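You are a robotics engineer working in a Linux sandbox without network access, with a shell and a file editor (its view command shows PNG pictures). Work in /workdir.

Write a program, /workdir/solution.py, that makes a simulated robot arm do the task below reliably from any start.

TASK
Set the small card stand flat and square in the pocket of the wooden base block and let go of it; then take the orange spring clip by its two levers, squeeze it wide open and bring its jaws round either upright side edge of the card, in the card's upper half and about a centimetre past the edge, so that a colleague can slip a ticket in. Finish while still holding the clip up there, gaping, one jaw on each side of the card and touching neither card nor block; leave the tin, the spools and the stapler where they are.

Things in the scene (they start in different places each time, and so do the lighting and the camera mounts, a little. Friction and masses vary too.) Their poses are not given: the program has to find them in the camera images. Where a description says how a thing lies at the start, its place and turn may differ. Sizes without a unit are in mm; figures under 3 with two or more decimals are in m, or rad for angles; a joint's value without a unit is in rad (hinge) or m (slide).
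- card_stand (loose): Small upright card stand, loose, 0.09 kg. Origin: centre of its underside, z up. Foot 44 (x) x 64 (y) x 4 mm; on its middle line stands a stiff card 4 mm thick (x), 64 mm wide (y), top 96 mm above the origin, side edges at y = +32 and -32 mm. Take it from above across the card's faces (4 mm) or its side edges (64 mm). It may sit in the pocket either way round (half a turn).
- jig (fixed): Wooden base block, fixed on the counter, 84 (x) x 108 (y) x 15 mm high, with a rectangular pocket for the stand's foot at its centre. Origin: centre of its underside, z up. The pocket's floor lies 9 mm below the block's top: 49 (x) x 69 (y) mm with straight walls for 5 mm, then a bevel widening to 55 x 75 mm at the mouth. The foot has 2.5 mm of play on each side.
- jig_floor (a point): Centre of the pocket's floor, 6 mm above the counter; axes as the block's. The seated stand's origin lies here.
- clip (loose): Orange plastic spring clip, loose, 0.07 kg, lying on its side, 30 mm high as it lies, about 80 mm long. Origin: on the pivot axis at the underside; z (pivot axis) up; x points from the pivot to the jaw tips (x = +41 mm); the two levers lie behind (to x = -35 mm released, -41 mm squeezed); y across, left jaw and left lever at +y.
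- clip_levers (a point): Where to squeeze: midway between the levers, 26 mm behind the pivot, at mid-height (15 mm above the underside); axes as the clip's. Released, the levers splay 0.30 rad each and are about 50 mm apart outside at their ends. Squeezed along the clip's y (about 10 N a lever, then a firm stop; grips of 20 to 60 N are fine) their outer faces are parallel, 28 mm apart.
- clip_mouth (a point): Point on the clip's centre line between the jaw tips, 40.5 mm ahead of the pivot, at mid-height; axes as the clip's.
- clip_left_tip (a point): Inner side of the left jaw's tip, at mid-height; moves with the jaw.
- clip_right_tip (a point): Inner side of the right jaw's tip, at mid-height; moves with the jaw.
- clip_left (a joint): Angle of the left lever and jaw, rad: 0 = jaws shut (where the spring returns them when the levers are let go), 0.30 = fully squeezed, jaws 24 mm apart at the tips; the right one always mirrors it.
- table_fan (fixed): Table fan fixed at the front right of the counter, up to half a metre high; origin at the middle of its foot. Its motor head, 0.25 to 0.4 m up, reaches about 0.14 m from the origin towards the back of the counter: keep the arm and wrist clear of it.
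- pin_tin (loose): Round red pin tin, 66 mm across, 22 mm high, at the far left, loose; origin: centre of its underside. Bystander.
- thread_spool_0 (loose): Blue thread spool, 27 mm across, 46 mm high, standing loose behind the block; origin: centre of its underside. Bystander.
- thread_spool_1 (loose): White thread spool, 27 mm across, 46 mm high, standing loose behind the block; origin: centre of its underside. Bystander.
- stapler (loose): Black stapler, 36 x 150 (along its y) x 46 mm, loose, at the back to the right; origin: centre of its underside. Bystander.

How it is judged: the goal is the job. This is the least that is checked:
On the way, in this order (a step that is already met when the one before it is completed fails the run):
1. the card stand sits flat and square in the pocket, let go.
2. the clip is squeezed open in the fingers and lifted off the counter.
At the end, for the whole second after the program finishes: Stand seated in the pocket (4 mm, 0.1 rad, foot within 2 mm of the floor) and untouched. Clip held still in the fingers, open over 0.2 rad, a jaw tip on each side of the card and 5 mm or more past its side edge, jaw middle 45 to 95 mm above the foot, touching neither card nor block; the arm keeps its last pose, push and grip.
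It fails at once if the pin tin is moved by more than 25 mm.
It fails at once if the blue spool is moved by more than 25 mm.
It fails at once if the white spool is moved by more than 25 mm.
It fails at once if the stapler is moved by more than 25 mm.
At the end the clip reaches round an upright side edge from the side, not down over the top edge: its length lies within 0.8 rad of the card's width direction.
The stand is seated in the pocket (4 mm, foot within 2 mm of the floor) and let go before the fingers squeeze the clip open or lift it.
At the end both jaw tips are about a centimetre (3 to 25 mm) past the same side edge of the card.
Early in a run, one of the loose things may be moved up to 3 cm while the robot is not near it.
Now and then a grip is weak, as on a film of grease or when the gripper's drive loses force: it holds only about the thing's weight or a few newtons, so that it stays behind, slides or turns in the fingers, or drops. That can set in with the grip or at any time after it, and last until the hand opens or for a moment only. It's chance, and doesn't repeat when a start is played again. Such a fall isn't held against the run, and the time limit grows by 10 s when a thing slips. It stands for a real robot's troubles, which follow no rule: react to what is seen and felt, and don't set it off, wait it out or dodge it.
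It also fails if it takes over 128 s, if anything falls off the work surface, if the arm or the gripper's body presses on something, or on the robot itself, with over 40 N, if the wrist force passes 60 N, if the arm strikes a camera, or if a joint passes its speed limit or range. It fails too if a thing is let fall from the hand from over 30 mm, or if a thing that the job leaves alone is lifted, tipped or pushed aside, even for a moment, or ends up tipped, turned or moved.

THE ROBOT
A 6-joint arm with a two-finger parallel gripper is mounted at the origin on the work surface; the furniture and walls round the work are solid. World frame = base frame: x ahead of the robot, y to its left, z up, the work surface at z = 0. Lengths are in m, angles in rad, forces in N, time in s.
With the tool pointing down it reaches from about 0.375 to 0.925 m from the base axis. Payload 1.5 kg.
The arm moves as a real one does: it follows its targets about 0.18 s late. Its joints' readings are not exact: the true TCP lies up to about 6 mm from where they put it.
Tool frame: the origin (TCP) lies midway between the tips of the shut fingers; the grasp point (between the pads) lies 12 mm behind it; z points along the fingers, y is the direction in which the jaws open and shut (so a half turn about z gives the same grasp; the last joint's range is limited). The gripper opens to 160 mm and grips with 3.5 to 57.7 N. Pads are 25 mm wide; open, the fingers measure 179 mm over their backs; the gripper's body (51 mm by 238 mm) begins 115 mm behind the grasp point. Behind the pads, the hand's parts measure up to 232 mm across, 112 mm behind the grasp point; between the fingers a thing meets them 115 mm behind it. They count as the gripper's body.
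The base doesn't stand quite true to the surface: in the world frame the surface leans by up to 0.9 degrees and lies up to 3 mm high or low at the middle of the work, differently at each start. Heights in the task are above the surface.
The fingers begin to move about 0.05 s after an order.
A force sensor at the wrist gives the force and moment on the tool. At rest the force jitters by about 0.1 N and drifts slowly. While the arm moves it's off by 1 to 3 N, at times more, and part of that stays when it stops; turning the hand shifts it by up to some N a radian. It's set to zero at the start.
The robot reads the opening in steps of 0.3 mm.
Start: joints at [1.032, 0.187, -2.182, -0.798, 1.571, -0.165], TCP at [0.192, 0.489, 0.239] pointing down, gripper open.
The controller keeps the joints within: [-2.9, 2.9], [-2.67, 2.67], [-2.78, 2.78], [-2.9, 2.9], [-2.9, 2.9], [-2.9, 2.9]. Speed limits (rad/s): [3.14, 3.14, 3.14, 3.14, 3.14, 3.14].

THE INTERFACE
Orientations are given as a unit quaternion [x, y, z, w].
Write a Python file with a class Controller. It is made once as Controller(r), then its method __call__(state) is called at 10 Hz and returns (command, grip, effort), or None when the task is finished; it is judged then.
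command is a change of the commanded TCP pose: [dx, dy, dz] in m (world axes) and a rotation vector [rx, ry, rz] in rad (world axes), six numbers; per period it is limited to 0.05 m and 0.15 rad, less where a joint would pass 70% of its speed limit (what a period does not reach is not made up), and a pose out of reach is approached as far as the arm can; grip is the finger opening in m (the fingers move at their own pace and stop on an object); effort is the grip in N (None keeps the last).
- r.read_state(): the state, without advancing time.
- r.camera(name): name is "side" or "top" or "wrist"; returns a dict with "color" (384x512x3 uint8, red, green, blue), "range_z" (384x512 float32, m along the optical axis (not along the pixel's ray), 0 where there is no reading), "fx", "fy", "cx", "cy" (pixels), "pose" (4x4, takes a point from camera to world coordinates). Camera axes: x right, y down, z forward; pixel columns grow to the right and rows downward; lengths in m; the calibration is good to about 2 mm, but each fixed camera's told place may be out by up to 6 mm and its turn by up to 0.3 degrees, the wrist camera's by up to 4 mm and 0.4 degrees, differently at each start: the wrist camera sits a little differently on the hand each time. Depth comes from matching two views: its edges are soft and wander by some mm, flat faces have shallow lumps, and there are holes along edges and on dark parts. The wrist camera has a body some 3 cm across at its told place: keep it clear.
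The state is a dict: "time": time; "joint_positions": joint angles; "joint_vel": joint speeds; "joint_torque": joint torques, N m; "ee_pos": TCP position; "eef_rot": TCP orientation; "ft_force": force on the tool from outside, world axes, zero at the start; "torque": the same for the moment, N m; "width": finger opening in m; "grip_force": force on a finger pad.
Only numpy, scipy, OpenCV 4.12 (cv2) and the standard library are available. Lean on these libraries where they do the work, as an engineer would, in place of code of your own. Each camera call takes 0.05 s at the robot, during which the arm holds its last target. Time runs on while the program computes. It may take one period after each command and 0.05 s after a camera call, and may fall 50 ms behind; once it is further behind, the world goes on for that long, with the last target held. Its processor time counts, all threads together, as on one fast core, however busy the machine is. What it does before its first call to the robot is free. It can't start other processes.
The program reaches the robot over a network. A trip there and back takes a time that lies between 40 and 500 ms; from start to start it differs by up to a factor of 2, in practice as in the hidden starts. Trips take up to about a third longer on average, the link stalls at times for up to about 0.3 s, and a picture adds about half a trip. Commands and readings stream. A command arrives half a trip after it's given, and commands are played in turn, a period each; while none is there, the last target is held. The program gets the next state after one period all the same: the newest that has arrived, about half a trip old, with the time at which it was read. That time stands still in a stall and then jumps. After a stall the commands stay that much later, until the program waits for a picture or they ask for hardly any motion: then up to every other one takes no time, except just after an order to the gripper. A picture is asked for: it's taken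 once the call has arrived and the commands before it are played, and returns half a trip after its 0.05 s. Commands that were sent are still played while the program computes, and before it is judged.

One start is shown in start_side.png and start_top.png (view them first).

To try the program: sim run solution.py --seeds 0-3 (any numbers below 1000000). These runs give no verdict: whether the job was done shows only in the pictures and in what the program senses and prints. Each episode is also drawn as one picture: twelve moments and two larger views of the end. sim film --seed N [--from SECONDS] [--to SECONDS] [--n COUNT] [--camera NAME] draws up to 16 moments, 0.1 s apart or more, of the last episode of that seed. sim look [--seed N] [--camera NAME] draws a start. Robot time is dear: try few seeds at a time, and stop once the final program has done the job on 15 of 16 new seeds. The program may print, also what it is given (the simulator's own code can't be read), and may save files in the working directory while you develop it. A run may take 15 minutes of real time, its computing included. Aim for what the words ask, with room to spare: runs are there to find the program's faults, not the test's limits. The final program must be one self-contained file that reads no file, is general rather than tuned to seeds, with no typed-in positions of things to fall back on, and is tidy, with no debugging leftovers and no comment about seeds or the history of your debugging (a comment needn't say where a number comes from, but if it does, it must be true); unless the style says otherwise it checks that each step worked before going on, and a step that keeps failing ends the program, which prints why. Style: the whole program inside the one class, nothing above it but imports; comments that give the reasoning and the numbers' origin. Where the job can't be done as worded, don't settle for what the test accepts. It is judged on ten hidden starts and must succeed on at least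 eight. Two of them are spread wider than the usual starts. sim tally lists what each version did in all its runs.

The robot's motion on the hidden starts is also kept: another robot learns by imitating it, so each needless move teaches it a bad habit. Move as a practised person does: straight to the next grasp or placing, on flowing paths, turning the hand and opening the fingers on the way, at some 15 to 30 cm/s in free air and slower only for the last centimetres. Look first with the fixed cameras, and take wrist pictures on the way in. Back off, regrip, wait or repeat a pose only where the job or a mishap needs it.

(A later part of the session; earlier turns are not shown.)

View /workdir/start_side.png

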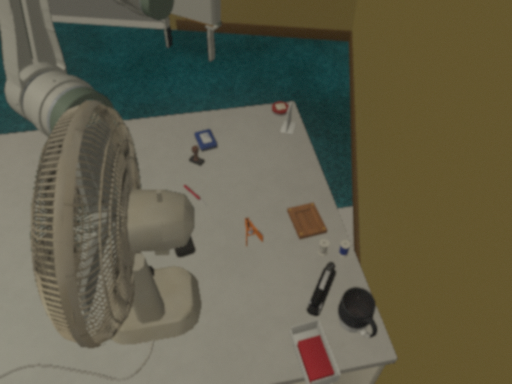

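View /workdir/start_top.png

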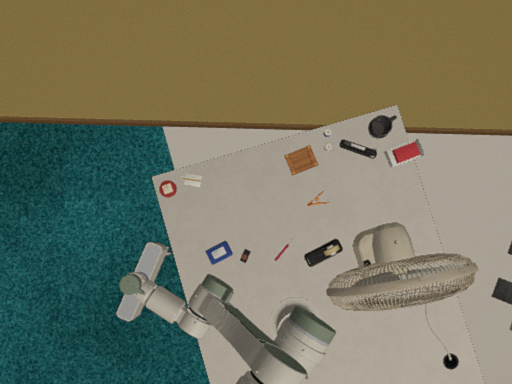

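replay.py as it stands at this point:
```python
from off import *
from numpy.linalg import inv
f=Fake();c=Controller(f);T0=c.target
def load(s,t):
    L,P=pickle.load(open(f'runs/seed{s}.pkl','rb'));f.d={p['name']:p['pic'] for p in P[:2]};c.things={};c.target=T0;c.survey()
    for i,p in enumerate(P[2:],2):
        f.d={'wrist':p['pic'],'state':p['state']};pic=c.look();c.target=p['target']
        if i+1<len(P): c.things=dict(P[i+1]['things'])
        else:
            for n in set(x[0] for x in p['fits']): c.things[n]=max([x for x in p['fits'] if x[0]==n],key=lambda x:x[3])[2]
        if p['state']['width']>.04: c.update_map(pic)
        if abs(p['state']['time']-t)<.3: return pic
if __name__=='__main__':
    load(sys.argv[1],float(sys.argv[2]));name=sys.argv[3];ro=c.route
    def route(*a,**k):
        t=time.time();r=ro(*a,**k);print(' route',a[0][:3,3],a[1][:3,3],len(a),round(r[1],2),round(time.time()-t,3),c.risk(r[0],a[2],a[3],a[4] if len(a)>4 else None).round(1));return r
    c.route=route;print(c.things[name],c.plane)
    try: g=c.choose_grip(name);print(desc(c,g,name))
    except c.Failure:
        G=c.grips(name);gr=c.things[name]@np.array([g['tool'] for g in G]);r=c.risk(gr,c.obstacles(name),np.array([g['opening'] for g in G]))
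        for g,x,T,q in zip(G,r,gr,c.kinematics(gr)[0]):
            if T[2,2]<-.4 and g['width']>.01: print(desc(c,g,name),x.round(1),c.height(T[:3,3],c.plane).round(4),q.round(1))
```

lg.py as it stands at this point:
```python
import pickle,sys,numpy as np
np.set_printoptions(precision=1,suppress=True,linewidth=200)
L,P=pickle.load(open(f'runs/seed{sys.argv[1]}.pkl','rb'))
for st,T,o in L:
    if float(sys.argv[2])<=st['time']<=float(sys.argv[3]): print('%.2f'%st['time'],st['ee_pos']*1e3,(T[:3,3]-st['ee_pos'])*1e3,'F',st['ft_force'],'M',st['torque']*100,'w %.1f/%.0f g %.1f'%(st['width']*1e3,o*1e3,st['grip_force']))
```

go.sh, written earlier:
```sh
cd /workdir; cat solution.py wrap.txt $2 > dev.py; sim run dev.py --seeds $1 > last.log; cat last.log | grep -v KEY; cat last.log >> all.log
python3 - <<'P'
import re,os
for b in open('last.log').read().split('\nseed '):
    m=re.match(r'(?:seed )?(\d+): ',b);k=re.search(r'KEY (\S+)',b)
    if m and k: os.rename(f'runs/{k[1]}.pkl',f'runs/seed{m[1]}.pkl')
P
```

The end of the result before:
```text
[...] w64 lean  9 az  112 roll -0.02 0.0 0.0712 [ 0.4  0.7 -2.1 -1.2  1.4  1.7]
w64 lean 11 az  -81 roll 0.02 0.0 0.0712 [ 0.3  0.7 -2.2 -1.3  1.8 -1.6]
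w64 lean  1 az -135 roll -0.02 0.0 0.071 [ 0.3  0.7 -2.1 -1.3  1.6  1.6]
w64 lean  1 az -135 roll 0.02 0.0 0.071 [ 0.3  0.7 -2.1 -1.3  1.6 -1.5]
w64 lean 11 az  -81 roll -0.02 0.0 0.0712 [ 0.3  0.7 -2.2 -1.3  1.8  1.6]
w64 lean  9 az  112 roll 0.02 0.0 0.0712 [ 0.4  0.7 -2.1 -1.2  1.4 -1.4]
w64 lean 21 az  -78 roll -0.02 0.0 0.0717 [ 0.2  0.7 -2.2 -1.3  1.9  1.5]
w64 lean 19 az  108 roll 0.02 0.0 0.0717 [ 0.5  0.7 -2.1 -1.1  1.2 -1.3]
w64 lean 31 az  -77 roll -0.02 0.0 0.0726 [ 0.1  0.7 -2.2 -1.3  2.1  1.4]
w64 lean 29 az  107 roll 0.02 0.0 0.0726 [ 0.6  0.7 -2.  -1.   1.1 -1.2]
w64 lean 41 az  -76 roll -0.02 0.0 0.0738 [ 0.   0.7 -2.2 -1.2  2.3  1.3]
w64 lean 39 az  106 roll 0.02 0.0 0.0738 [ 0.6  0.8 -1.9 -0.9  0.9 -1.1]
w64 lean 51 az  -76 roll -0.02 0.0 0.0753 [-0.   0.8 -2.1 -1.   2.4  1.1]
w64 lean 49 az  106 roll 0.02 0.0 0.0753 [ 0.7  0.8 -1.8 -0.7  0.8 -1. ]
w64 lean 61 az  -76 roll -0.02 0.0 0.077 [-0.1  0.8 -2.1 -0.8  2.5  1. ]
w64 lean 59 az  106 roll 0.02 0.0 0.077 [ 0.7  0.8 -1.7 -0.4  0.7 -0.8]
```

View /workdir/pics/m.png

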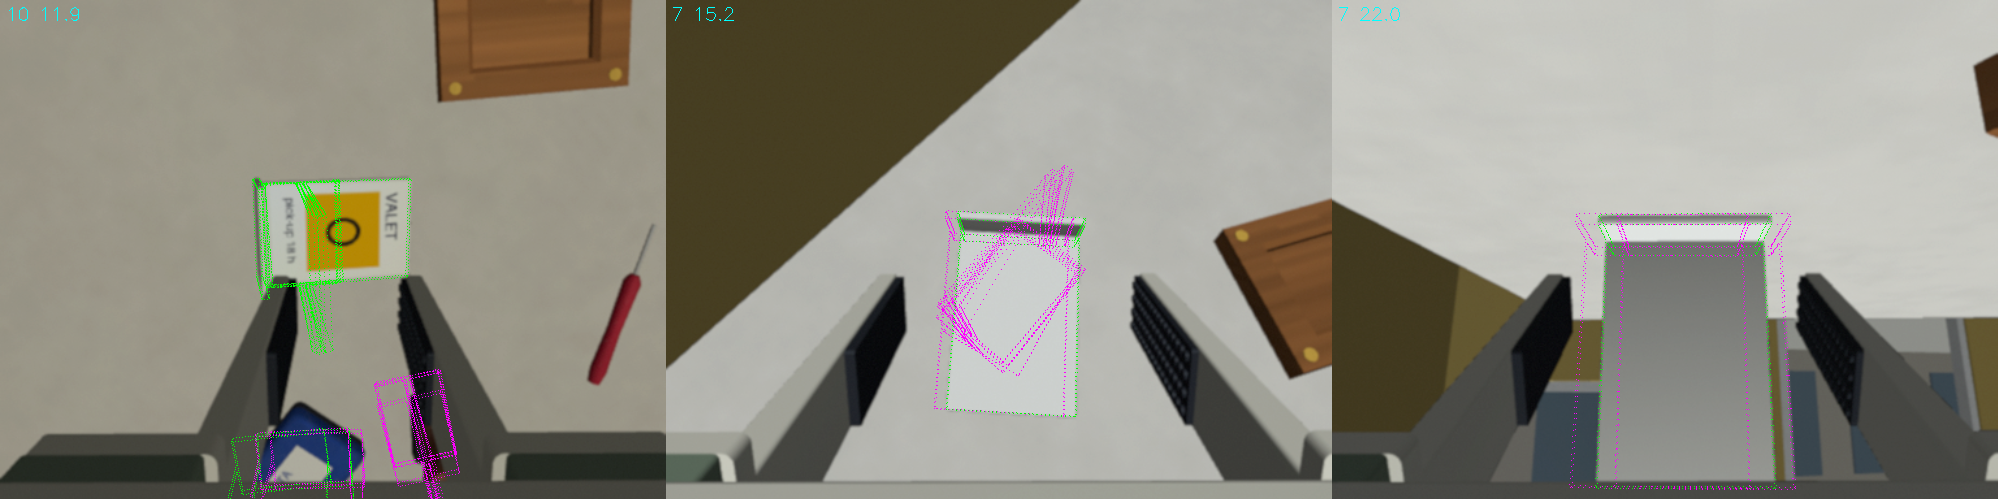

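```bash
cd /workdir; bash go.sh 100-107 | grep -v "fit block q=\(1\|0.9\)" | cut -c1-130
```

```text
seed 100: ran (14.77 s, 0.59 s of it while the program computed)
  peaks (forces smoothed over 0.04 s; joint_speed as a share of its limit): {'wrist_N': 4.17, 'joint_speed': 0.2}
  printed:
      grip stand at [ 0.602 -0.283 -0.003] w4 lean 21 az 40 n=37 cpu 0.19
      5.7 fit stand q=0.89 d=[-3.4 13.  -1.8] rot=[0.  0.3 0.3]
      grip stand at [ 0.607 -0.275  0.006] w4 lean 20 az 46 n=9 cpu 0.19
      11.1 fit stand q=0.93 d=[ 0.  -2.1 -0.1] rot=[-0.3  0.2 -0.2]
      13.1 fit stand q=1.00 d=[ 1.2 -2.5  0.7] rot=[-0.1  0.  -3.9]
    Stopped: no grasp of the clip keeps clear of the things round it
      seat [-1.  -0.3  6.6] -0.001
seed 101: stopped at 5.90 s: the force at the wrist passed 60 N (5.9 s, 0.36 s of it while the program computed)
  peaks (forces smoothed over 0.04 s; joint_speed as a share of its limit): {'wrist_N': 60.27, 'joint_speed': 0.22}
  printed:
      grip stand at [0.508 0.28  0.001] w4 lean 1 az 157 n=19 cpu 0.17
      4.3 fit stand q=0.99 d=[-1.6  7.8 -1.6] rot=[ 0.1  0.2 -0.2]
      grip stand at [0.511 0.277 0.004] w4 lean 1 az 166 n=10 cpu 0.18
seed 102: ran (28.39 s, 1.02 s of it while the program computed)
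  peaks (forces smoothed over 0.04 s; joint_speed as a share of its limit): {'wrist_N': 6.55, 'joint_speed': 0.45}
  printed:
      grip stand at [0.5   0.192 0.   ] w4 lean 10 az 9 n=21 cpu 0.16
      4.1 fit stand q=0.98 d=[  0.3 -11.7  -2.1] rot=[-0.1 -0.2  0.4]
      grip stand at [ 0.495  0.186 -0.001] w4 lean 9 az 10 n=10 cpu 0.18
    6.4 s: the grip on the stand has given
      8.2 fit stand q=1.00 d=[-1.  11.7 -1.1] rot=[-0.4 -0.   0.6]
      grip stand at [ 0.474  0.182 -0.001] w4 lean 9 az 10 n=9 cpu 0.16
      9.9 fit stand q=0.96 d=[ -0.5 -14.9  -1.4] rot=[-0.3  0.1  0.6]
      grip stand at [ 0.474  0.181 -0.001] w4 lean 9 az 10 n=10 cpu 0.15
      14.5 fit stand q=0.74 d=[-0.6  1.   0.2] rot=[-0.  -0.  -0.4]
      14.5 fit stand q=0.74 d=[-0.6  1.   0.2] rot=[-0.1 -0.  -0.4]
      14.5 fit stand q=0.73 d=[13.6  1.2  1.4] rot=[ -0.  -11.3   1.6]
      14.5 fit stand q=0.76 d=[ -0.5 -13.5   1. ] rot=[-11.5  -0.1  -0.4]
      14.5 fit stand q=0.76 d=[-3.6  0.6  0.3] rot=[-0.1  1.9 10.8]
      14.5 fit stand q=0.75 d=[-13.5   1.2   1.5] rot=[ 0.  10.3 -1.3]
      14.5 fit stand q=0.74 d=[-0.6 15.4  2.2] rot=[11.4  0.  -0.4]
      14.5 fit stand q=0.75 d=[3.8 0.6 0.3] rot=[ -0.1  -2.9 -10.5]
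      16.8 fit stand q=0.90 d=[ 1.  -5.7  0.4] rot=[-0.2  0.1  0.3]
      grip clip at [ 0.625 -0.205 -0.003] w28 lean 10 az 36 n=18 cpu 0.32
      19.4 fit clip q=0.94 d=[ 4.2  1.3 -1.5] rot=[ 0.2 -2.1  3.8]
      grip clip at [ 0.62  -0.211 -0.003] w28 lean 9 az 39 n=10 cpu 0.26
      24.9 fit open clip q=0.91 d=[-0.3 -0.4  0.2] rot=[ 0.  -0.5 -0.3]
      24.9 fit block q=0.00 d=[-0.  0.  0.] rot=[0. 0. 0.]
      24.9 fit block q=0.00 d=[-0.  0.  0.] rot=[0. 0. 0.]
      24.9 fit block q=0.00 d=[8.8 0.  0.1] rot=[0. 0. 0.]
      24.9 fit block q=0.00 d=[-0.  0.  0.] rot=[0. 0. 0.]
      24.9 fit block q=0.00 d=[-0.  0.  0.] rot=[0. 0. 0.]
      24.9 fit stand q=1.00 d=[ 0.4 -2.5  0. ] rot=[ 0.1 -0.4 -0.5]
      26.8 fit open clip q=0.94 d=[ 0.2  0.  -0.1] rot=[ 0.1 -0.3  0.1]
      26.8 fit stand q=0.71 d=[ 0.2  2.1 -0.1] rot=[-0.2  0.   0.4]
    Done: the stand is seated and the open clip is round the edge of the card.
      seat [-1.7  0.7  6.7] -0.009
seed 103: ran (26.14 s, 1.57 s of it while the program computed)
  peaks (forces smoothed over 0.04 s; joint_speed as a share of its limit): {'wrist_N': 15.12, 'joint_speed': 0.52}
  printed:
      grip stand at [ 0.592 -0.24  -0.005] w64 lean 30 az 53 n=35 cpu 0.15
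      5.6 fit stand q=0.81 d=[-3.3 -2.3  0.5] rot=[ 0.2  0.5 -5.6]
      grip stand at [ 0.592 -0.255  0.002] w64 lean 29 az 52 n=10 cpu 0.15
      10.3 fit stand q=0.89 d=[0.9 2.1 0.2] rot=[-0.  -0.  -0.2]
      12.5 fit stand q=0.65 d=[ 1.6  0.6 -0.7] rot=[-0.  -0.2 -1.8]
      12.5 fit stand q=0.65 d=[ 1.6 -9.3 -0.6] rot=[-0.  -0.2 -1.8]
      12.5 fit stand q=0.54 d=[ 1.6 10.6 -0.4] rot=[ 2.6 -0.2 -1.9]
      12.5 fit stand q=0.66 d=[ 1.1 -1.1 -0.6] rot=[-0.   0.2 -1.8]
      grip clip at [0.552 0.255 0.001] w28 lean 23 az -75 n=26 cpu 2.14
      16.9 fit clip q=0.96 d=[ 2.8 -0.1 -1.2] rot=[-1.6 -1.2  0. ]
      grip clip at [0.567 0.259 0.003] w28 lean 30 az -46 n=10 cpu 0.18
      22.8 fit open clip q=0.91 d=[ 0.9  1.  -0.2] rot=[-0.5  0.3 -1.4]
      22.8 fit stand q=0.89 d=[-1.5 -0.3 -0.7] rot=[-0.1  0.4  0.8]
      24.6 fit open clip q=0.87 d=[-0.6 -0.1 -0.1] rot=[-0.   0.1 -0.2]
      24.6 fit stand q=1.00 d=[ 0.2  2.6 -0. ] rot=[ 0.5 -0.2 -0.6]
    Done: the stand is seated and the open clip is round the edge of the card.
      seat [-0.2  0.7  6.2] 0.007
seed 104: ran (23.17 s, 0.59 s of it while the program computed)
  peaks (forces smoothed over 0.04 s; joint_speed as a share of its limit): {'wrist_N': 6.35, 'joint_speed': 0.38}
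  printed:
      grip stand at [ 0.56  -0.148 -0.007] w4 lean 10 az 98 n=32 cpu 0.18
      5.3 fit stand q=0.97 d=[ 1.2 -2.7 -1.9] rot=[-0.1  0.3 -2.2]
      grip stand at [ 0.57  -0.151  0.002] w4 lean 10 az 98 n=9 cpu 0.20
      9.8 fit stand q=1.00 d=[0.7 0.1 0.1] rot=[-0.2 -0.2 -0.1]
      12.0 fit stand q=0.99 d=[ 2.7 -1.1  0.9] rot=[0.1 0.3 0.7]
      grip clip at [0.598 0.242 0.005] w28 lean 31 az 7 n=25 cpu 0.19
      15.3 fit clip q=0.94 d=[ 5.1 -0.5 -0.6] rot=[ 0.2 -0.9 -3.2]
      grip clip at [0.6   0.218 0.005] w28 lean 30 az 8 n=10 cpu 0.15
      19.7 fit open clip q=0.93 d=[ 1.3 -0.7 -0.5] rot=[-0.1  0.4  0.1]
      19.7 fit stand q=0.96 d=[ 0.9 -0.3 -0.4] rot=[ 0.2 -0.7  0.9]
      21.6 fit open clip q=0.92 d=[-0.1  0.  -0.1] rot=[0.  0.1 0. ]
      21.6 fit stand q=1.00 d=[-0.3 -0.7 -0.1] rot=[-0.2  0.3 -0.6]
    Done: the stand is seated and the open clip is round the edge of the card.
      seat [-0.6 -1.1  6.3] 0.003
seed 105: ran (12.22 s, 0.64 s of it while the program computed)
  peaks (forces smoothed over 0.04 s; joint_speed as a share of its limit): {'wrist_N': 5.16, 'joint_speed': 0.22}
  printed:
      grip stand at [ 0.46   0.375 -0.   ] w4 lean 0 az 7 n=16 cpu 0.14
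      3.7 fit stand q=1.00 d=[-2.  12.6 -1.8] rot=[ 0.3  0.2 -1.7]
      grip stand at [0.462 0.365 0.008] w4 lean 0 az -97 n=9 cpu 0.17
      8.2 fit stand q=0.79 d=[-2.8 -1.2  0.9] rot=[-0.  -0.2  0.1]
      10.4 fit stand q=0.99 d=[-0.2  1.9  0.7] rot=[ 0.4 -0.   1.3]
    Stopped: no grasp of the clip keeps clear of the things round it
      seat [1.1 0.  6.9] -0.012
seed 106: ran (28.72 s, 0.77 s of it while the program computed)
  peaks (forces smoothed over 0.04 s; joint_speed as a share of its limit): {'wrist_N': 10.38, 'joint_speed': 0.37}
  printed:
      grip stand at [ 0.525 -0.075 -0.006] w4 lean 9 az 42 n=29 cpu 0.18
      5.1 fit stand q=1.00 d=[-3.1 11.9 -1.7] rot=[0.2 0.  9. ]
      grip stand at [ 0.528 -0.073  0.005] w4 lean 9 az 44 n=9 cpu 0.16
    7.2 s: the grip on the stand has given
      9.3 fit stand q=1.00 d=[ -0.2 -13.   -0.8] rot=[ 0.4  0.  -2.4]
      grip stand at [ 0.531 -0.073  0.005] w4 lean 1 az -152 n=10 cpu 0.18
      11.1 fit stand q=0.99 d=[ 0.9 -7.1 -2.3] rot=[-0.2 -0.  -2.2]
      grip stand at [ 0.529 -0.074  0.005] w4 lean 1 az -151 n=10 cpu 0.19
      15.2 fit stand q=1.00 d=[-0.3  1.6  0.2] rot=[ 0.   0.1 -0.7]
      17.3 fit stand q=1.00 d=[ 1.8 -1.9  1.3] rot=[-0.2 -0.   9.5]
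      grip clip at [0.438 0.288 0.007] w28 lean 9 az 38 n=23 cpu 0.18
      20.4 fit clip q=0.97 d=[-3.2 -1.1 -0.4] rot=[-0.3  0.9  6.3]
      grip clip at [0.446 0.267 0.007] w28 lean 9 az 40 n=10 cpu 0.19
      25.5 fit open clip q=0.98 d=[ 0.9 -0.4 -0.7] rot=[-0.   0.7  0.1]
      25.5 fit stand q=1.00 d=[-0.   0.6  0.2] rot=[ 0.2  0.2 -0.2]
      27.2 fit open clip q=0.98 d=[0.  0.  0.1] rot=[0.1 0.3 0. ]
      27.2 fit stand q=1.00 d=[ 0.1 -0.3  0.3] rot=[0.2 0.  0.4]
    Done: the stand is seated and the open clip is round the edge of the card.
      seat [-1.1  0.3  7.1] -0.014
seed 107: ran (20.62 s, 0.55 s of it while the program computed)
  peaks (forces smoothed over 0.04 s; joint_speed as a share of its limit): {'wrist_N': 6.24, 'joint_speed': 0.43}
  printed:
      grip stand at [ 0.432  0.352 -0.005] w4 lean 0 az 66 n=15 cpu 0.17
      3.3 fit stand q=0.98 d=[-1.4  5.9 -1.7] rot=[ 0.6  0.2 -2.5]
      grip stand at [0.439 0.358 0.003] w4 lean 0 az 0 n=9 cpu 0.16
      8.1 fit stand q=0.90 d=[-0.1 -1.4  0. ] rot=[ 0.  -0.3 -0.1]
      10.3 fit stand q=0.95 d=[ 2.8 -2.8  1.3] rot=[-0.3 -0.1  2.9]
      grip clip at [ 0.505 -0.265  0.005] w28 lean 40 az 23 n=20 cpu 0.18
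      13.0 fit clip q=0.75 d=[ 7.1 -1.1 -1.6] rot=[-2.2 -0.4 -0.7]
      13.0 fit clip q=0.74 d=[ 2.1 -1.2 -1.6] rot=[-2.3 -0.3 -0.7]
      13.0 fit clip q=0.74 d=[12.1 -1.1 -1.6] rot=[-2.3 -0.3 -0.7]
      13.0 fit clip q=0.27 d=[-4.1  2.1 -2.9] rot=[-1.4 -1.2 -6.5]
      grip clip at [ 0.511 -0.258  0.004] w28 lean 40 az 22 n=9 cpu 0.19
      17.5 fit open clip q=0.80 d=[ 0.9  1.  -0.9] rot=[-0.1  1.1  0.1]
      17.5 fit stand q=1.00 d=[ 0.3  0.3 -0.7] rot=[ 0.3  0.5 -0.5]
      19.1 fit open clip q=0.84 d=[-0.3  0.2  0.1] rot=[0.2 0.6 0.1]
      19.1 fit stand q=1.00 d=[ 0.4  0.5 -0.2] rot=[ 0.1 -0.6 -0.4]
    Done: the stand is seated and the open clip is round the edge of the card.
      seat [1.5 0.1 5.9] -0.007
seed 100 drawn, picture: /workdir/pics/film_48_100.png
seed 101 drawn, picture: /workdir/pics/film_48_101.png
seed 102 drawn, picture: /workdir/pics/film_48_102.png
seed 103 drawn, picture: /workdir/pics/film_48_103.png
seed 104 drawn, picture: /workdir/pics/film_48_104.png
seed 105 drawn, picture: /workdir/pics/film_48_105.png
seed 106 drawn, picture: /workdir/pics/film_48_106.png
seed 107 drawn, picture: /workdir/pics/film_48_107.png
8 run
```

```bash
cd /workdir; sim film --seed 101 --from 4.8 --to 5.9 --n 12 --camera wrist; python3 replay.py 100 13.1 clip 2>&1 | head -30; python3 replay.py 105 10.4 clip | head -30; python3 replay.py 103 12.5 clip | head -30; python3 lg.py 103 10.3 12.6
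```

View /workdir/pics/film_48_101.png

```text
picture: /workdir/pics/part_1_101.png
[[ 0.991 -0.131  0.01   0.415]
 [ 0.131  0.991  0.002  0.282]
 [-0.01  -0.     1.     0.005]
 [ 0.     0.     0.     1.   ]] [ 0.003 -0.     0.004]
 route [0.484 0.184 0.135] [0.402 0.272 0.092] 4 0.3 0.034 [0.  0.  0.  0.  0.  0.  0.  0.  0.  0.3 0.3 0.  0.  0.  0.  0. ]
 route [0.39  0.282 0.074] [0.429 0.078 0.082] 5 22.1 0.093 [121.4 135.8 125.1 118.7   7.1   0.    0.    0.    0.    0.    0.    0.    0.    0.    0.    0.    0.    0.3   0.    0.    0.    0. ]
 route [0.484 0.184 0.135] [0.394 0.271 0.091] 4 0.16 0.009 [0.  0.  0.  0.  0.  0.  0.  0.  0.1 0.2 0.  0.  0.  0.  0.  0.  0. ]
 route [0.392 0.282 0.072] [0.43 0.08 0.08] 5 22.16 0.077 [121.3 135.9 124.9 118.7   6.7   0.    0.    0.    0.    0.    0.    0.    0.    0.    0.    0.    0.    0.2   0.    0.    0.    0. ]
 route [0.484 0.184 0.135] [0.402 0.272 0.092] 4 0.3 0.025 [0.  0.  0.  0.  0.  0.  0.  0.  0.  0.3 0.3 0.  0.  0.  0.  0. ]
 route [0.39  0.282 0.074] [0.545 0.3   0.082] 5 21.07 0.076 [121.3 135.9 124.7 118.8   9.6   0.6   0.    0.    0.    0.    0.    0.    0.    0.    0.    0.    0.    0.    0.    0.    0.    0.    0.    0.    0. ]
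 route [0.484 0.184 0.135] [0.394 0.271 0.091] 4 0.16 0.008 [0.  0.  0.  0.  0.  0.  0.  0.  0.1 0.2 0.  0.  0.  0.  0.  0.  0. ]
 route [0.392 0.282 0.072] [0.544 0.298 0.08 ] 5 21.07 0.095 [121.3 135.9 124.7 118.8   9.6   0.6   0.    0.    0.    0.    0.    0.    0.    0.    0.    0.    0.    0.    0.    0.    0.    0.    0.    0.    0. ]
 route [0.484 0.184 0.135] [0.386 0.27  0.092] 4 0.0 0.008 [0. 0. 0. 0. 0. 0. 0. 0. 0. 0. 0. 0. 0. 0. 0. 0. 0. 0.]
 route [0.394 0.282 0.074] [0.431 0.082 0.082] 5 22.38 0.083 [121.2 136.  124.4 118.8   5.5   0.    0.    0.    0.    0.    0.    0.    0.    0.    0.    0.    0.    0.2   0.3   0.1   0.1   0.1]
 route [0.484 0.184 0.135] [0.386 0.27  0.092] 4 0.0 0.009 [0. 0. 0. 0. 0. 0. 0. 0. 0. 0. 0. 0. 0. 0. 0. 0. 0. 0.]
 route [0.394 0.282 0.074] [0.543 0.296 0.082] 5 21.04 0.092 [121.3 135.9 124.9 118.7  11.7   0.9   0.    0.    0.    0.    0.    0.    0.    0.    0.    0.    0.    0.3   0.    0.    0.    0.    0.    0.    0.    0. ]
 route [0.484 0.184 0.135] [0.377 0.286 0.092] 4 0.0 0.008 [0. 0. 0. 0. 0. 0. 0. 0. 0. 0. 0. 0. 0. 0. 0. 0. 0.]
 route [0.397 0.278 0.076] [0.538 0.297 0.084] 5 20.87 0.086 [121.3 135.9 124.8 118.8   6.8   0.    0.    0.    0.    0.    0.    0.    0.    0.    0.    0.    0.    0.    0.    0.    0.2   0.1   0.    0.    0.    0. ]
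 route [0.484 0.184 0.135] [0.384 0.287 0.092] 4 0.0 0.007 [0. 0. 0. 0. 0. 0. 0. 0. 0. 0. 0. 0. 0. 0. 0. 0.]
 route [0.395 0.277 0.074] [0.539 0.299 0.082] 5 21.07 0.098 [121.3 135.9 124.7 118.8   9.7   0.6   0.    0.    0.    0.    0.    0.    0.    0.    0.    0.    0.    0.    0.    0.    0.    0.    0.    0.    0. ]
w28 lean 16 az  -39 roll -0.20
[[-0.5   -0.866  0.007  0.438]
 [ 0.866 -0.5    0.001 -0.27 ]
 [ 0.003  0.006  1.     0.008]
 [ 0.     0.     0.     1.   ]] [ 0.001 -0.001  0.008]
 route [0.506 0.118 0.139] [ 0.47  -0.311  0.088] 4 0.04 0.021 [0.  0.  0.  0.  0.  0.  0.  0.  0.  0.  0.  0.  0.  0.  0.  0.  0.  0.  0.  0.  0.  0.  0.  0.  0.  0.  0.5 1.4 2. ]
 route [ 0.444 -0.284  0.083] [0.509 0.235 0.09 ] 5 114.81 0.135 [  8.    6.4   4.7   4.8   3.4   1.2   0.1   0.    0.    0.    0.    0.    0.    0.    0.    0.    0.    0.    0.    0.    0.    0.    0.    0.    0.    0.    0.3 120.5   1.4   0.    0.    0. ]
 route [0.506 0.118 0.139] [ 0.47  -0.311  0.088] 4 0.09 0.032 [0.  0.  0.  0.  0.  0.  0.  0.  0.  0.  0.  0.  0.  0.  0.1 0.4 0.9 0.9 0.3 0.  0.  0.3 1.  1.6 2. ]
 route [ 0.444 -0.284  0.083] [0.509 0.235 0.09 ] 5 612.14 0.139 [  8.    6.4   4.7   4.8   4.    2.5   1.3   0.5   1.6   3.5   5.7   2.8  10.6 137.2 252.3 475.3 580.7 484.6 574.4 468.1 453.4 481.1 341.6 229.4 334.2 355.2 251.  189.7 118.7   0.7   0.    0.    0.
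   0.    0.    0.    0.    0.    0.    0.    0.    0.9   0.    0.    0. ]
w28 lean 60 az  -60 roll -0.01 193.4 0.0178 [-0.8  1.1 -1.1  0.4  1.8 -3. ]
w28 lean 61 az  -66 roll 0.19 281.7 0.0219 [-0.9  1.1 -1.2  0.4  1.8  3.1]
w28 lean 61 az  -53 roll -0.20 138.8 0.0219 [-0.8  1.1 -1.1  0.5  1.7 -2.8]
w28 lean 60 az  120 roll 0.01 828.8 0.0177 [-0.5  1.7 -2.  -3.2  1.1  0.3]
w28 lean 60 az  126 roll -0.19 965.8 0.0218 [-0.6  1.8 -2.  -3.2  1.3  0.4]
w28 lean 61 az  113 roll 0.20 637.8 0.0218 [-0.5  1.7 -2.  -3.1  1.   0.2]
w28 lean 50 az  -60 roll -0.01 148.3 0.0165 [-0.8  0.9 -1.4  0.1  1.7 -3. ]
w28 lean 51 az  -69 roll 0.19 227.9 0.0207 [-0.9  0.9 -1.4  0.1  1.8  3.1]
w28 lean 51 az  -50 roll -0.20 119.1 0.0207 [-0.8  1.  -1.3  0.2  1.7 -2.8]
w28 lean 50 az  120 roll 0.01 429.1 0.0164 [-0.6  1.6 -2.2 -3.   1.2  0.3]
w28 lean 51 az  129 roll -0.19 660.8 0.0206 [-0.6  1.7 -2.2 -3.1  1.4  0.4]
w28 lean 51 az  110 roll 0.20 304.8 0.0206 [-0.5  1.6 -2.2 -2.9  1.   0.3]
w28 lean 40 az  -60 roll -0.01 141.7 0.015 [-0.8  0.8 -1.6 -0.2  1.7 -3. ]
w28 lean 41 az  -73 roll 0.19 277.5 0.0191 [-0.9  0.8 -1.7 -0.2  1.8 -3.1]
w28 lean 42 az  -46 roll -0.20 8.5 0.0192 [-0.8  0.9 -1.5 -0.1  1.6 -2.8]
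w28 lean 40 az  120 roll 0.01 380.7 0.0149 [-0.6  1.5 -2.3 -2.9  1.3  0.4]
w28 lean 41 az  133 roll -0.19 581.8 0.0191 [-0.7  1.5 -2.3 -3.   1.5  0.4]
w28 lean 41 az  106 roll 0.20 164.4 0.0191 [-0.5  1.4 -2.3 -2.7  1.1  0.3]
w28 lean 30 az  -59 roll -0.01 532.8 0.0132 [-0.8  0.8 -1.8 -0.5  1.7 -2.9]
w28 lean 32 az  -78 roll 0.19 523.3 0.0174 [-0.9  0.7 -1.9 -0.5  1.8 -3.1]
w28 lean 32 az  -41 roll -0.20 349.2 0.0174 [-0.7  0.8 -1.7 -0.4  1.6 -2.8]
[[-0.707 -0.707 -0.006  0.552]
 [ 0.707 -0.707 -0.005  0.255]
 [-0.001 -0.008  1.     0.001]
 [ 0.     0.     0.     1.   ]] [ 0.017 -0.001 -0.008]
 route [ 0.42 -0.03  0.13] [0.584 0.223 0.082] 4 107.59 0.165 [ 16.3 121.9  14.1  15.    0.6   0.    0.    0.    0.    0.    0.    0.    0.    0.    0.    0.    0.    0.    0.    0.    0.    0.    0.    0.    0.    0. ]
 route [0.564 0.243 0.07 ] [0.385 0.083 0.075] 5 0.0 0.011 [0. 0. 0. 0. 0. 0. 0. 0. 0. 0. 0. 0. 0. 0. 0. 0. 0. 0. 0. 0. 0. 0. 0. 0. 0. 0. 0. 0. 0. 0. 0.]
 route [ 0.42 -0.03  0.13] [0.589 0.218 0.078] 4 107.45 0.167 [ 16.4 121.9  14.2  15.9   0.8   0.    0.    0.    0.    0.    0.    0.    0.    0.    0.    0.    0.    0.    0.    0.    0.    0.    0.    0.    0.    0.    0. ]
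 route [0.563 0.244 0.071] [0.386 0.081 0.077] 5 0.0 0.012 [0. 0. 0. 0. 0. 0. 0. 0. 0. 0. 0. 0. 0. 0. 0. 0. 0. 0. 0. 0. 0. 0. 0. 0. 0. 0. 0. 0. 0. 0. 0. 0.]
 route [ 0.42 -0.03  0.13] [0.593 0.214 0.073] 4 107.41 0.172 [ 16.3 121.9  14.1  15.5   0.7   0.    0.    0.    0.    0.    0.    0.    0.    0.    0.    0.    0.    0.    0.    0.    0.    0.    0.    0.    0.    0.    0.    0. ]
 route [0.562 0.245 0.073] [0.386 0.08  0.078] 5 0.0 0.012 [0.2 0.1 0.  0.  0.  0.  0.  0.  0.  0.  0.  0.  0.  0.  0.  0.  0.  0.  0.  0.  0.  0.  0.  0.  0.  0.  0.  0.  0.  0.  0.  0. ]
 route [ 0.42 -0.03  0.13] [0.544 0.263 0.072] 4 107.54 0.162 [ 16.3 121.9  14.1  15.7   0.8   0.    0.    0.    0.    0.    0.    0.    0.    0.    0.    0.    0.    0.    0.    0.    0.    0.    0.    0.    0.    0. ]
 route [0.575 0.232 0.073] [ 0.473 -0.151  0.08 ] 5 0.63 0.056 [0.  0.  0.  0.  0.  0.  0.  0.  0.  0.  0.  0.  0.  0.  0.  0.  0.  0.  0.  0.  0.  0.2 0.  0.  0. ]
 route [ 0.42 -0.03  0.13] [0.584 0.223 0.082] 4 106.71 0.261 [ 16.3 121.9  14.1  15.    0.5   0.    0.    0.    0.    0.    0.    0.    0.    0.    0.    0.    0.    0.    0.    0.    0.    0.    0.    0.    0.    0.    0.    0.    0.    0.    0.    0.    0.
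   0.    0.    0.    0.    0.    0.    0.    0.    0.    0.    0.    0.    0.    0.    0. ]
 route [0.564 0.243 0.07 ] [0.385 0.083 0.075] 5 0.43 0.064 [0. 0. 0. 0. 0. 0. 0. 0. 0. 0. 0. 0. 0. 0. 0. 0. 0. 0. 0. 0. 0. 0. 0. 0. 0. 0. 0. 0. 0. 0. 0. 0. 0. 0. 0.]
 route [ 0.42 -0.03  0.13] [0.544 0.263 0.072] 4 106.71 0.253 [ 16.3 121.9  14.2  14.7   0.5   0.    0.    0.    0.    0.    0.    0.    0.    0.    0.    0.    0.    0.    0.    0.    0.    0.    0.    0.    0.    0.    0.    0.    0.    0.    0.    0.    0.
   0.    0.    0.    0.    0.    0.    0.    0.    0.    0.    0.    0.    0.    0.    0.    0. ]
 route [0.575 0.232 0.073] [ 0.473 -0.151  0.08 ] 5 0.63 0.054 [0.  0.  0.  0.  0.  0.  0.  0.  0.  0.  0.  0.  0.  0.  0.  0.  0.  0.  0.  0.  0.  0.2 0.  0.  0. ]
 route [ 0.42 -0.03  0.13] [0.573 0.222 0.087] 4 3.51 0.143 [10.4 13.4  8.7  8.9  0.3  0.   0.   0.   0.   0.   0.   0.   0.   0.   0.   0.   0.   0.   0.   0.   0.   0.   0.   0.   0.   0. ]
 route [0.567 0.243 0.072] [0.382 0.084 0.077] 5 0.0 0.006 [0. 0. 0. 0. 0. 0. 0. 0. 0. 0. 0. 0. 0. 0. 0. 0. 0. 0. 0. 0. 0. 0. 0. 0. 0. 0. 0. 0. 0.]
 route [ 0.42 -0.03  0.13] [0.589 0.218 0.078] 4 106.67 0.191 [ 16.3 121.9  14.1  15.2   0.7   0.    0.    0.    0.    0.    0.    0.    0.    0.    0.    0.    0.    0.    0.    0.    0.    0.    0.    0.    0.    0.    0.    0.    0.    0.    0.    0.    0.
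   0.    0.    0.    0.    0.    0.    0.    0.    0.    0.    0.    0.    0.    0.    0.    0. ]
 route [0.563 0.244 0.071] [0.386 0.081 0.077] 5 0.85 0.082 [0. 0. 0. 0. 0. 0. 0. 0. 0. 0. 0. 0. 0. 0. 0. 0. 0. 0. 0. 0. 0. 0. 0. 0. 0. 0. 0. 0. 0. 0. 0. 0. 0. 0. 0. 0. 0.]
w28 lean 23 az  -75 roll -0.21
10.43 [418.9 -15.7 111.2] [-0.  -3.1 -4.5] F [-0.8  0.3 -0.9] M [ 22.4 -66.5  -0.8] w 63.8/0 g 16.0
10.53 [418.7 -15.5 111. ] [ 0.5 -7.2 -8.9] F [-0.5  0.4 -0.5] M [ 23.1 -67.8  -0.8] w 63.8/0 g 16.0
10.62 [418.5 -15.4 110.9] [  0.9 -11.1 -13.4] F [-0.9  0.3 -0.7] M [ 21.7 -66.9   0.1] w 63.8/0 g 16.0
10.72 [418.4 -15.3 110.8] [  1.2 -14.1 -17.7] F [-0.6  0.4 -1. ] M [ 21.5 -67.8  -0.5] w 63.8/0 g 16.0
10.83 [418.4 -15.3 110.8] [  1.3 -15.1 -21.8] F [-0.8  0.2 -0.6] M [ 23.  -65.7  -0.6] w 63.8/0 g 16.0
10.93 [418.7 -15.3 110.4] [  1.  -15.1 -25.4] F [-0.8  0.2 -0.9] M [ 24.8 -67.4  -1.7] w 63.8/0 g 16.0
11.03 [419.  -16.4 108.7] [  0.7 -14.  -27.7] F [-0.7  0.2 -0.2] M [ 25.4 -66.7  -3. ] w 63.8/0 g 16.0
11.12 [419.  -18.9 105.6] [  0.8 -11.4 -27.6] F [-0.1  0.4 -0.5] M [ 23.5 -67.8   0.2] w 63.8/0 g 16.0
11.22 [418.9 -22.6 101.3] [  0.8  -7.8 -24.3] F [-0.4  0.3 -1. ] M [ 23.  -67.3   0.3] w 63.8/0 g 16.0
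11.33 [418.9 -26.5  96.4] [  0.8  -3.8 -19.4] F [-0.8  0.2 -1. ] M [ 23.1 -65.8  -1.1] w 63.8/0 g 16.0
11.43 [419.1 -29.   92.1] [  0.6  -1.3 -15.1] F [-0.4  0.7 -1.1] M [ 23.6 -65.4  -0.7] w 63.8/0 g 16.0
11.53 [419.3 -30.1  88.1] [  0.4  -0.2 -11.1] F [-0.2  0.4 -0.5] M [ 23.6 -65.4   0.4] w 63.8/90 g 16.0
11.63 [419.6 -30.5  84.2] [ 0.2  0.1 -7.2] F [-0.4  0.6 -0.9] M [ 22.7 -66.6   0.6] w 63.8/90 g 16.0
11.72 [419.4 -30.5  80.8] [ 0.3  0.2 -3.8] F [-0.7  0.3 -1.5] M [ 23.9 -66.7   0.9] w 63.8/90 g 16.0
11.83 [419.2 -30.6  78. ] [0.5 0.2 0.4] F [-3.9  4.5 16.2] M [ 22.1 185.7 -57.4] w 63.8/90 g 16.0
```

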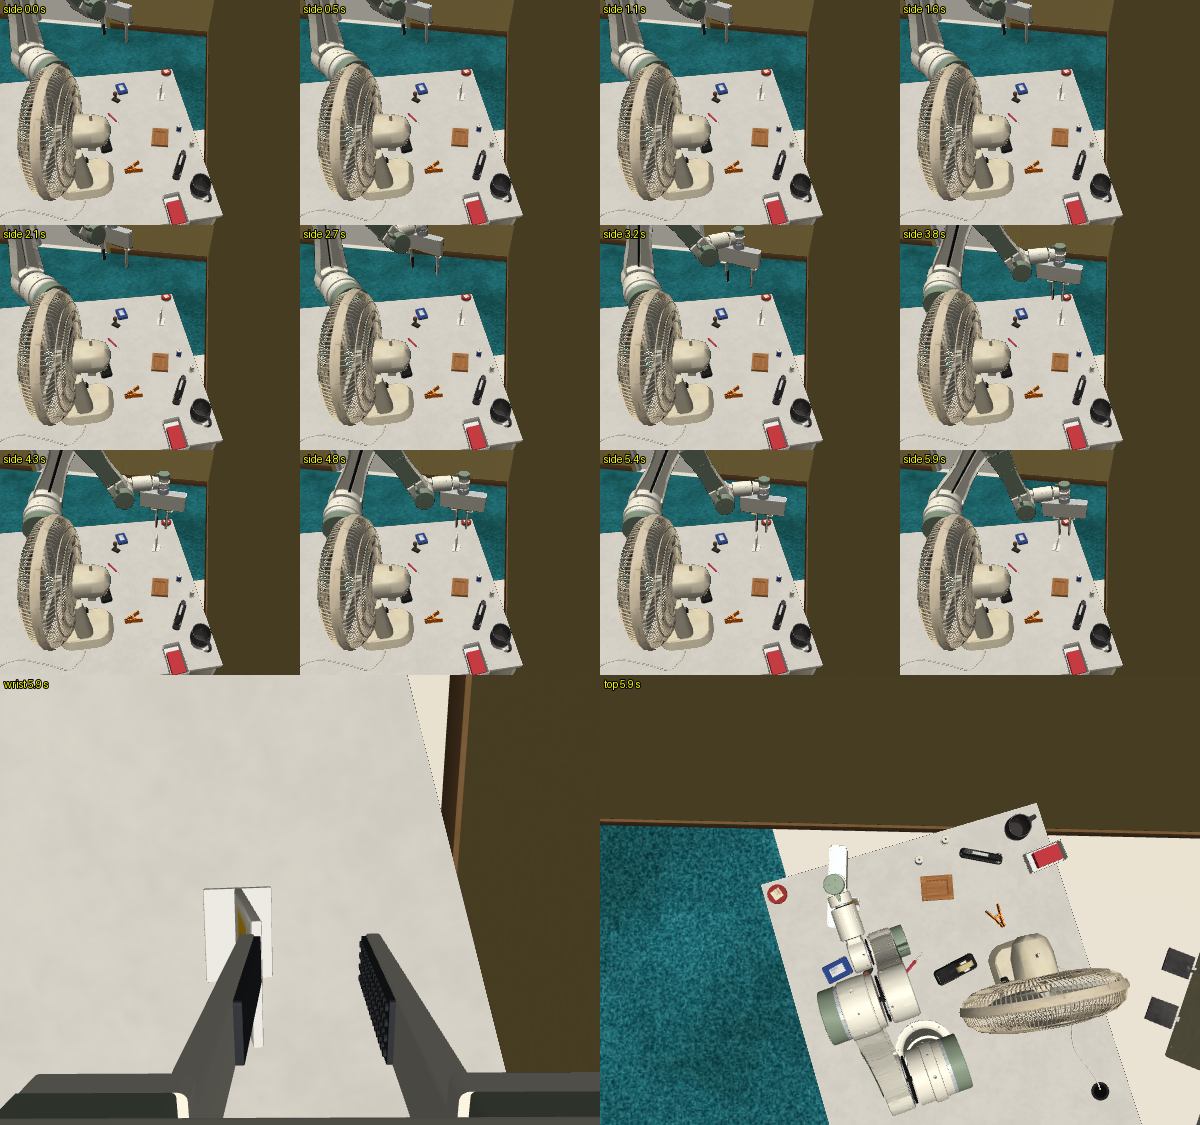

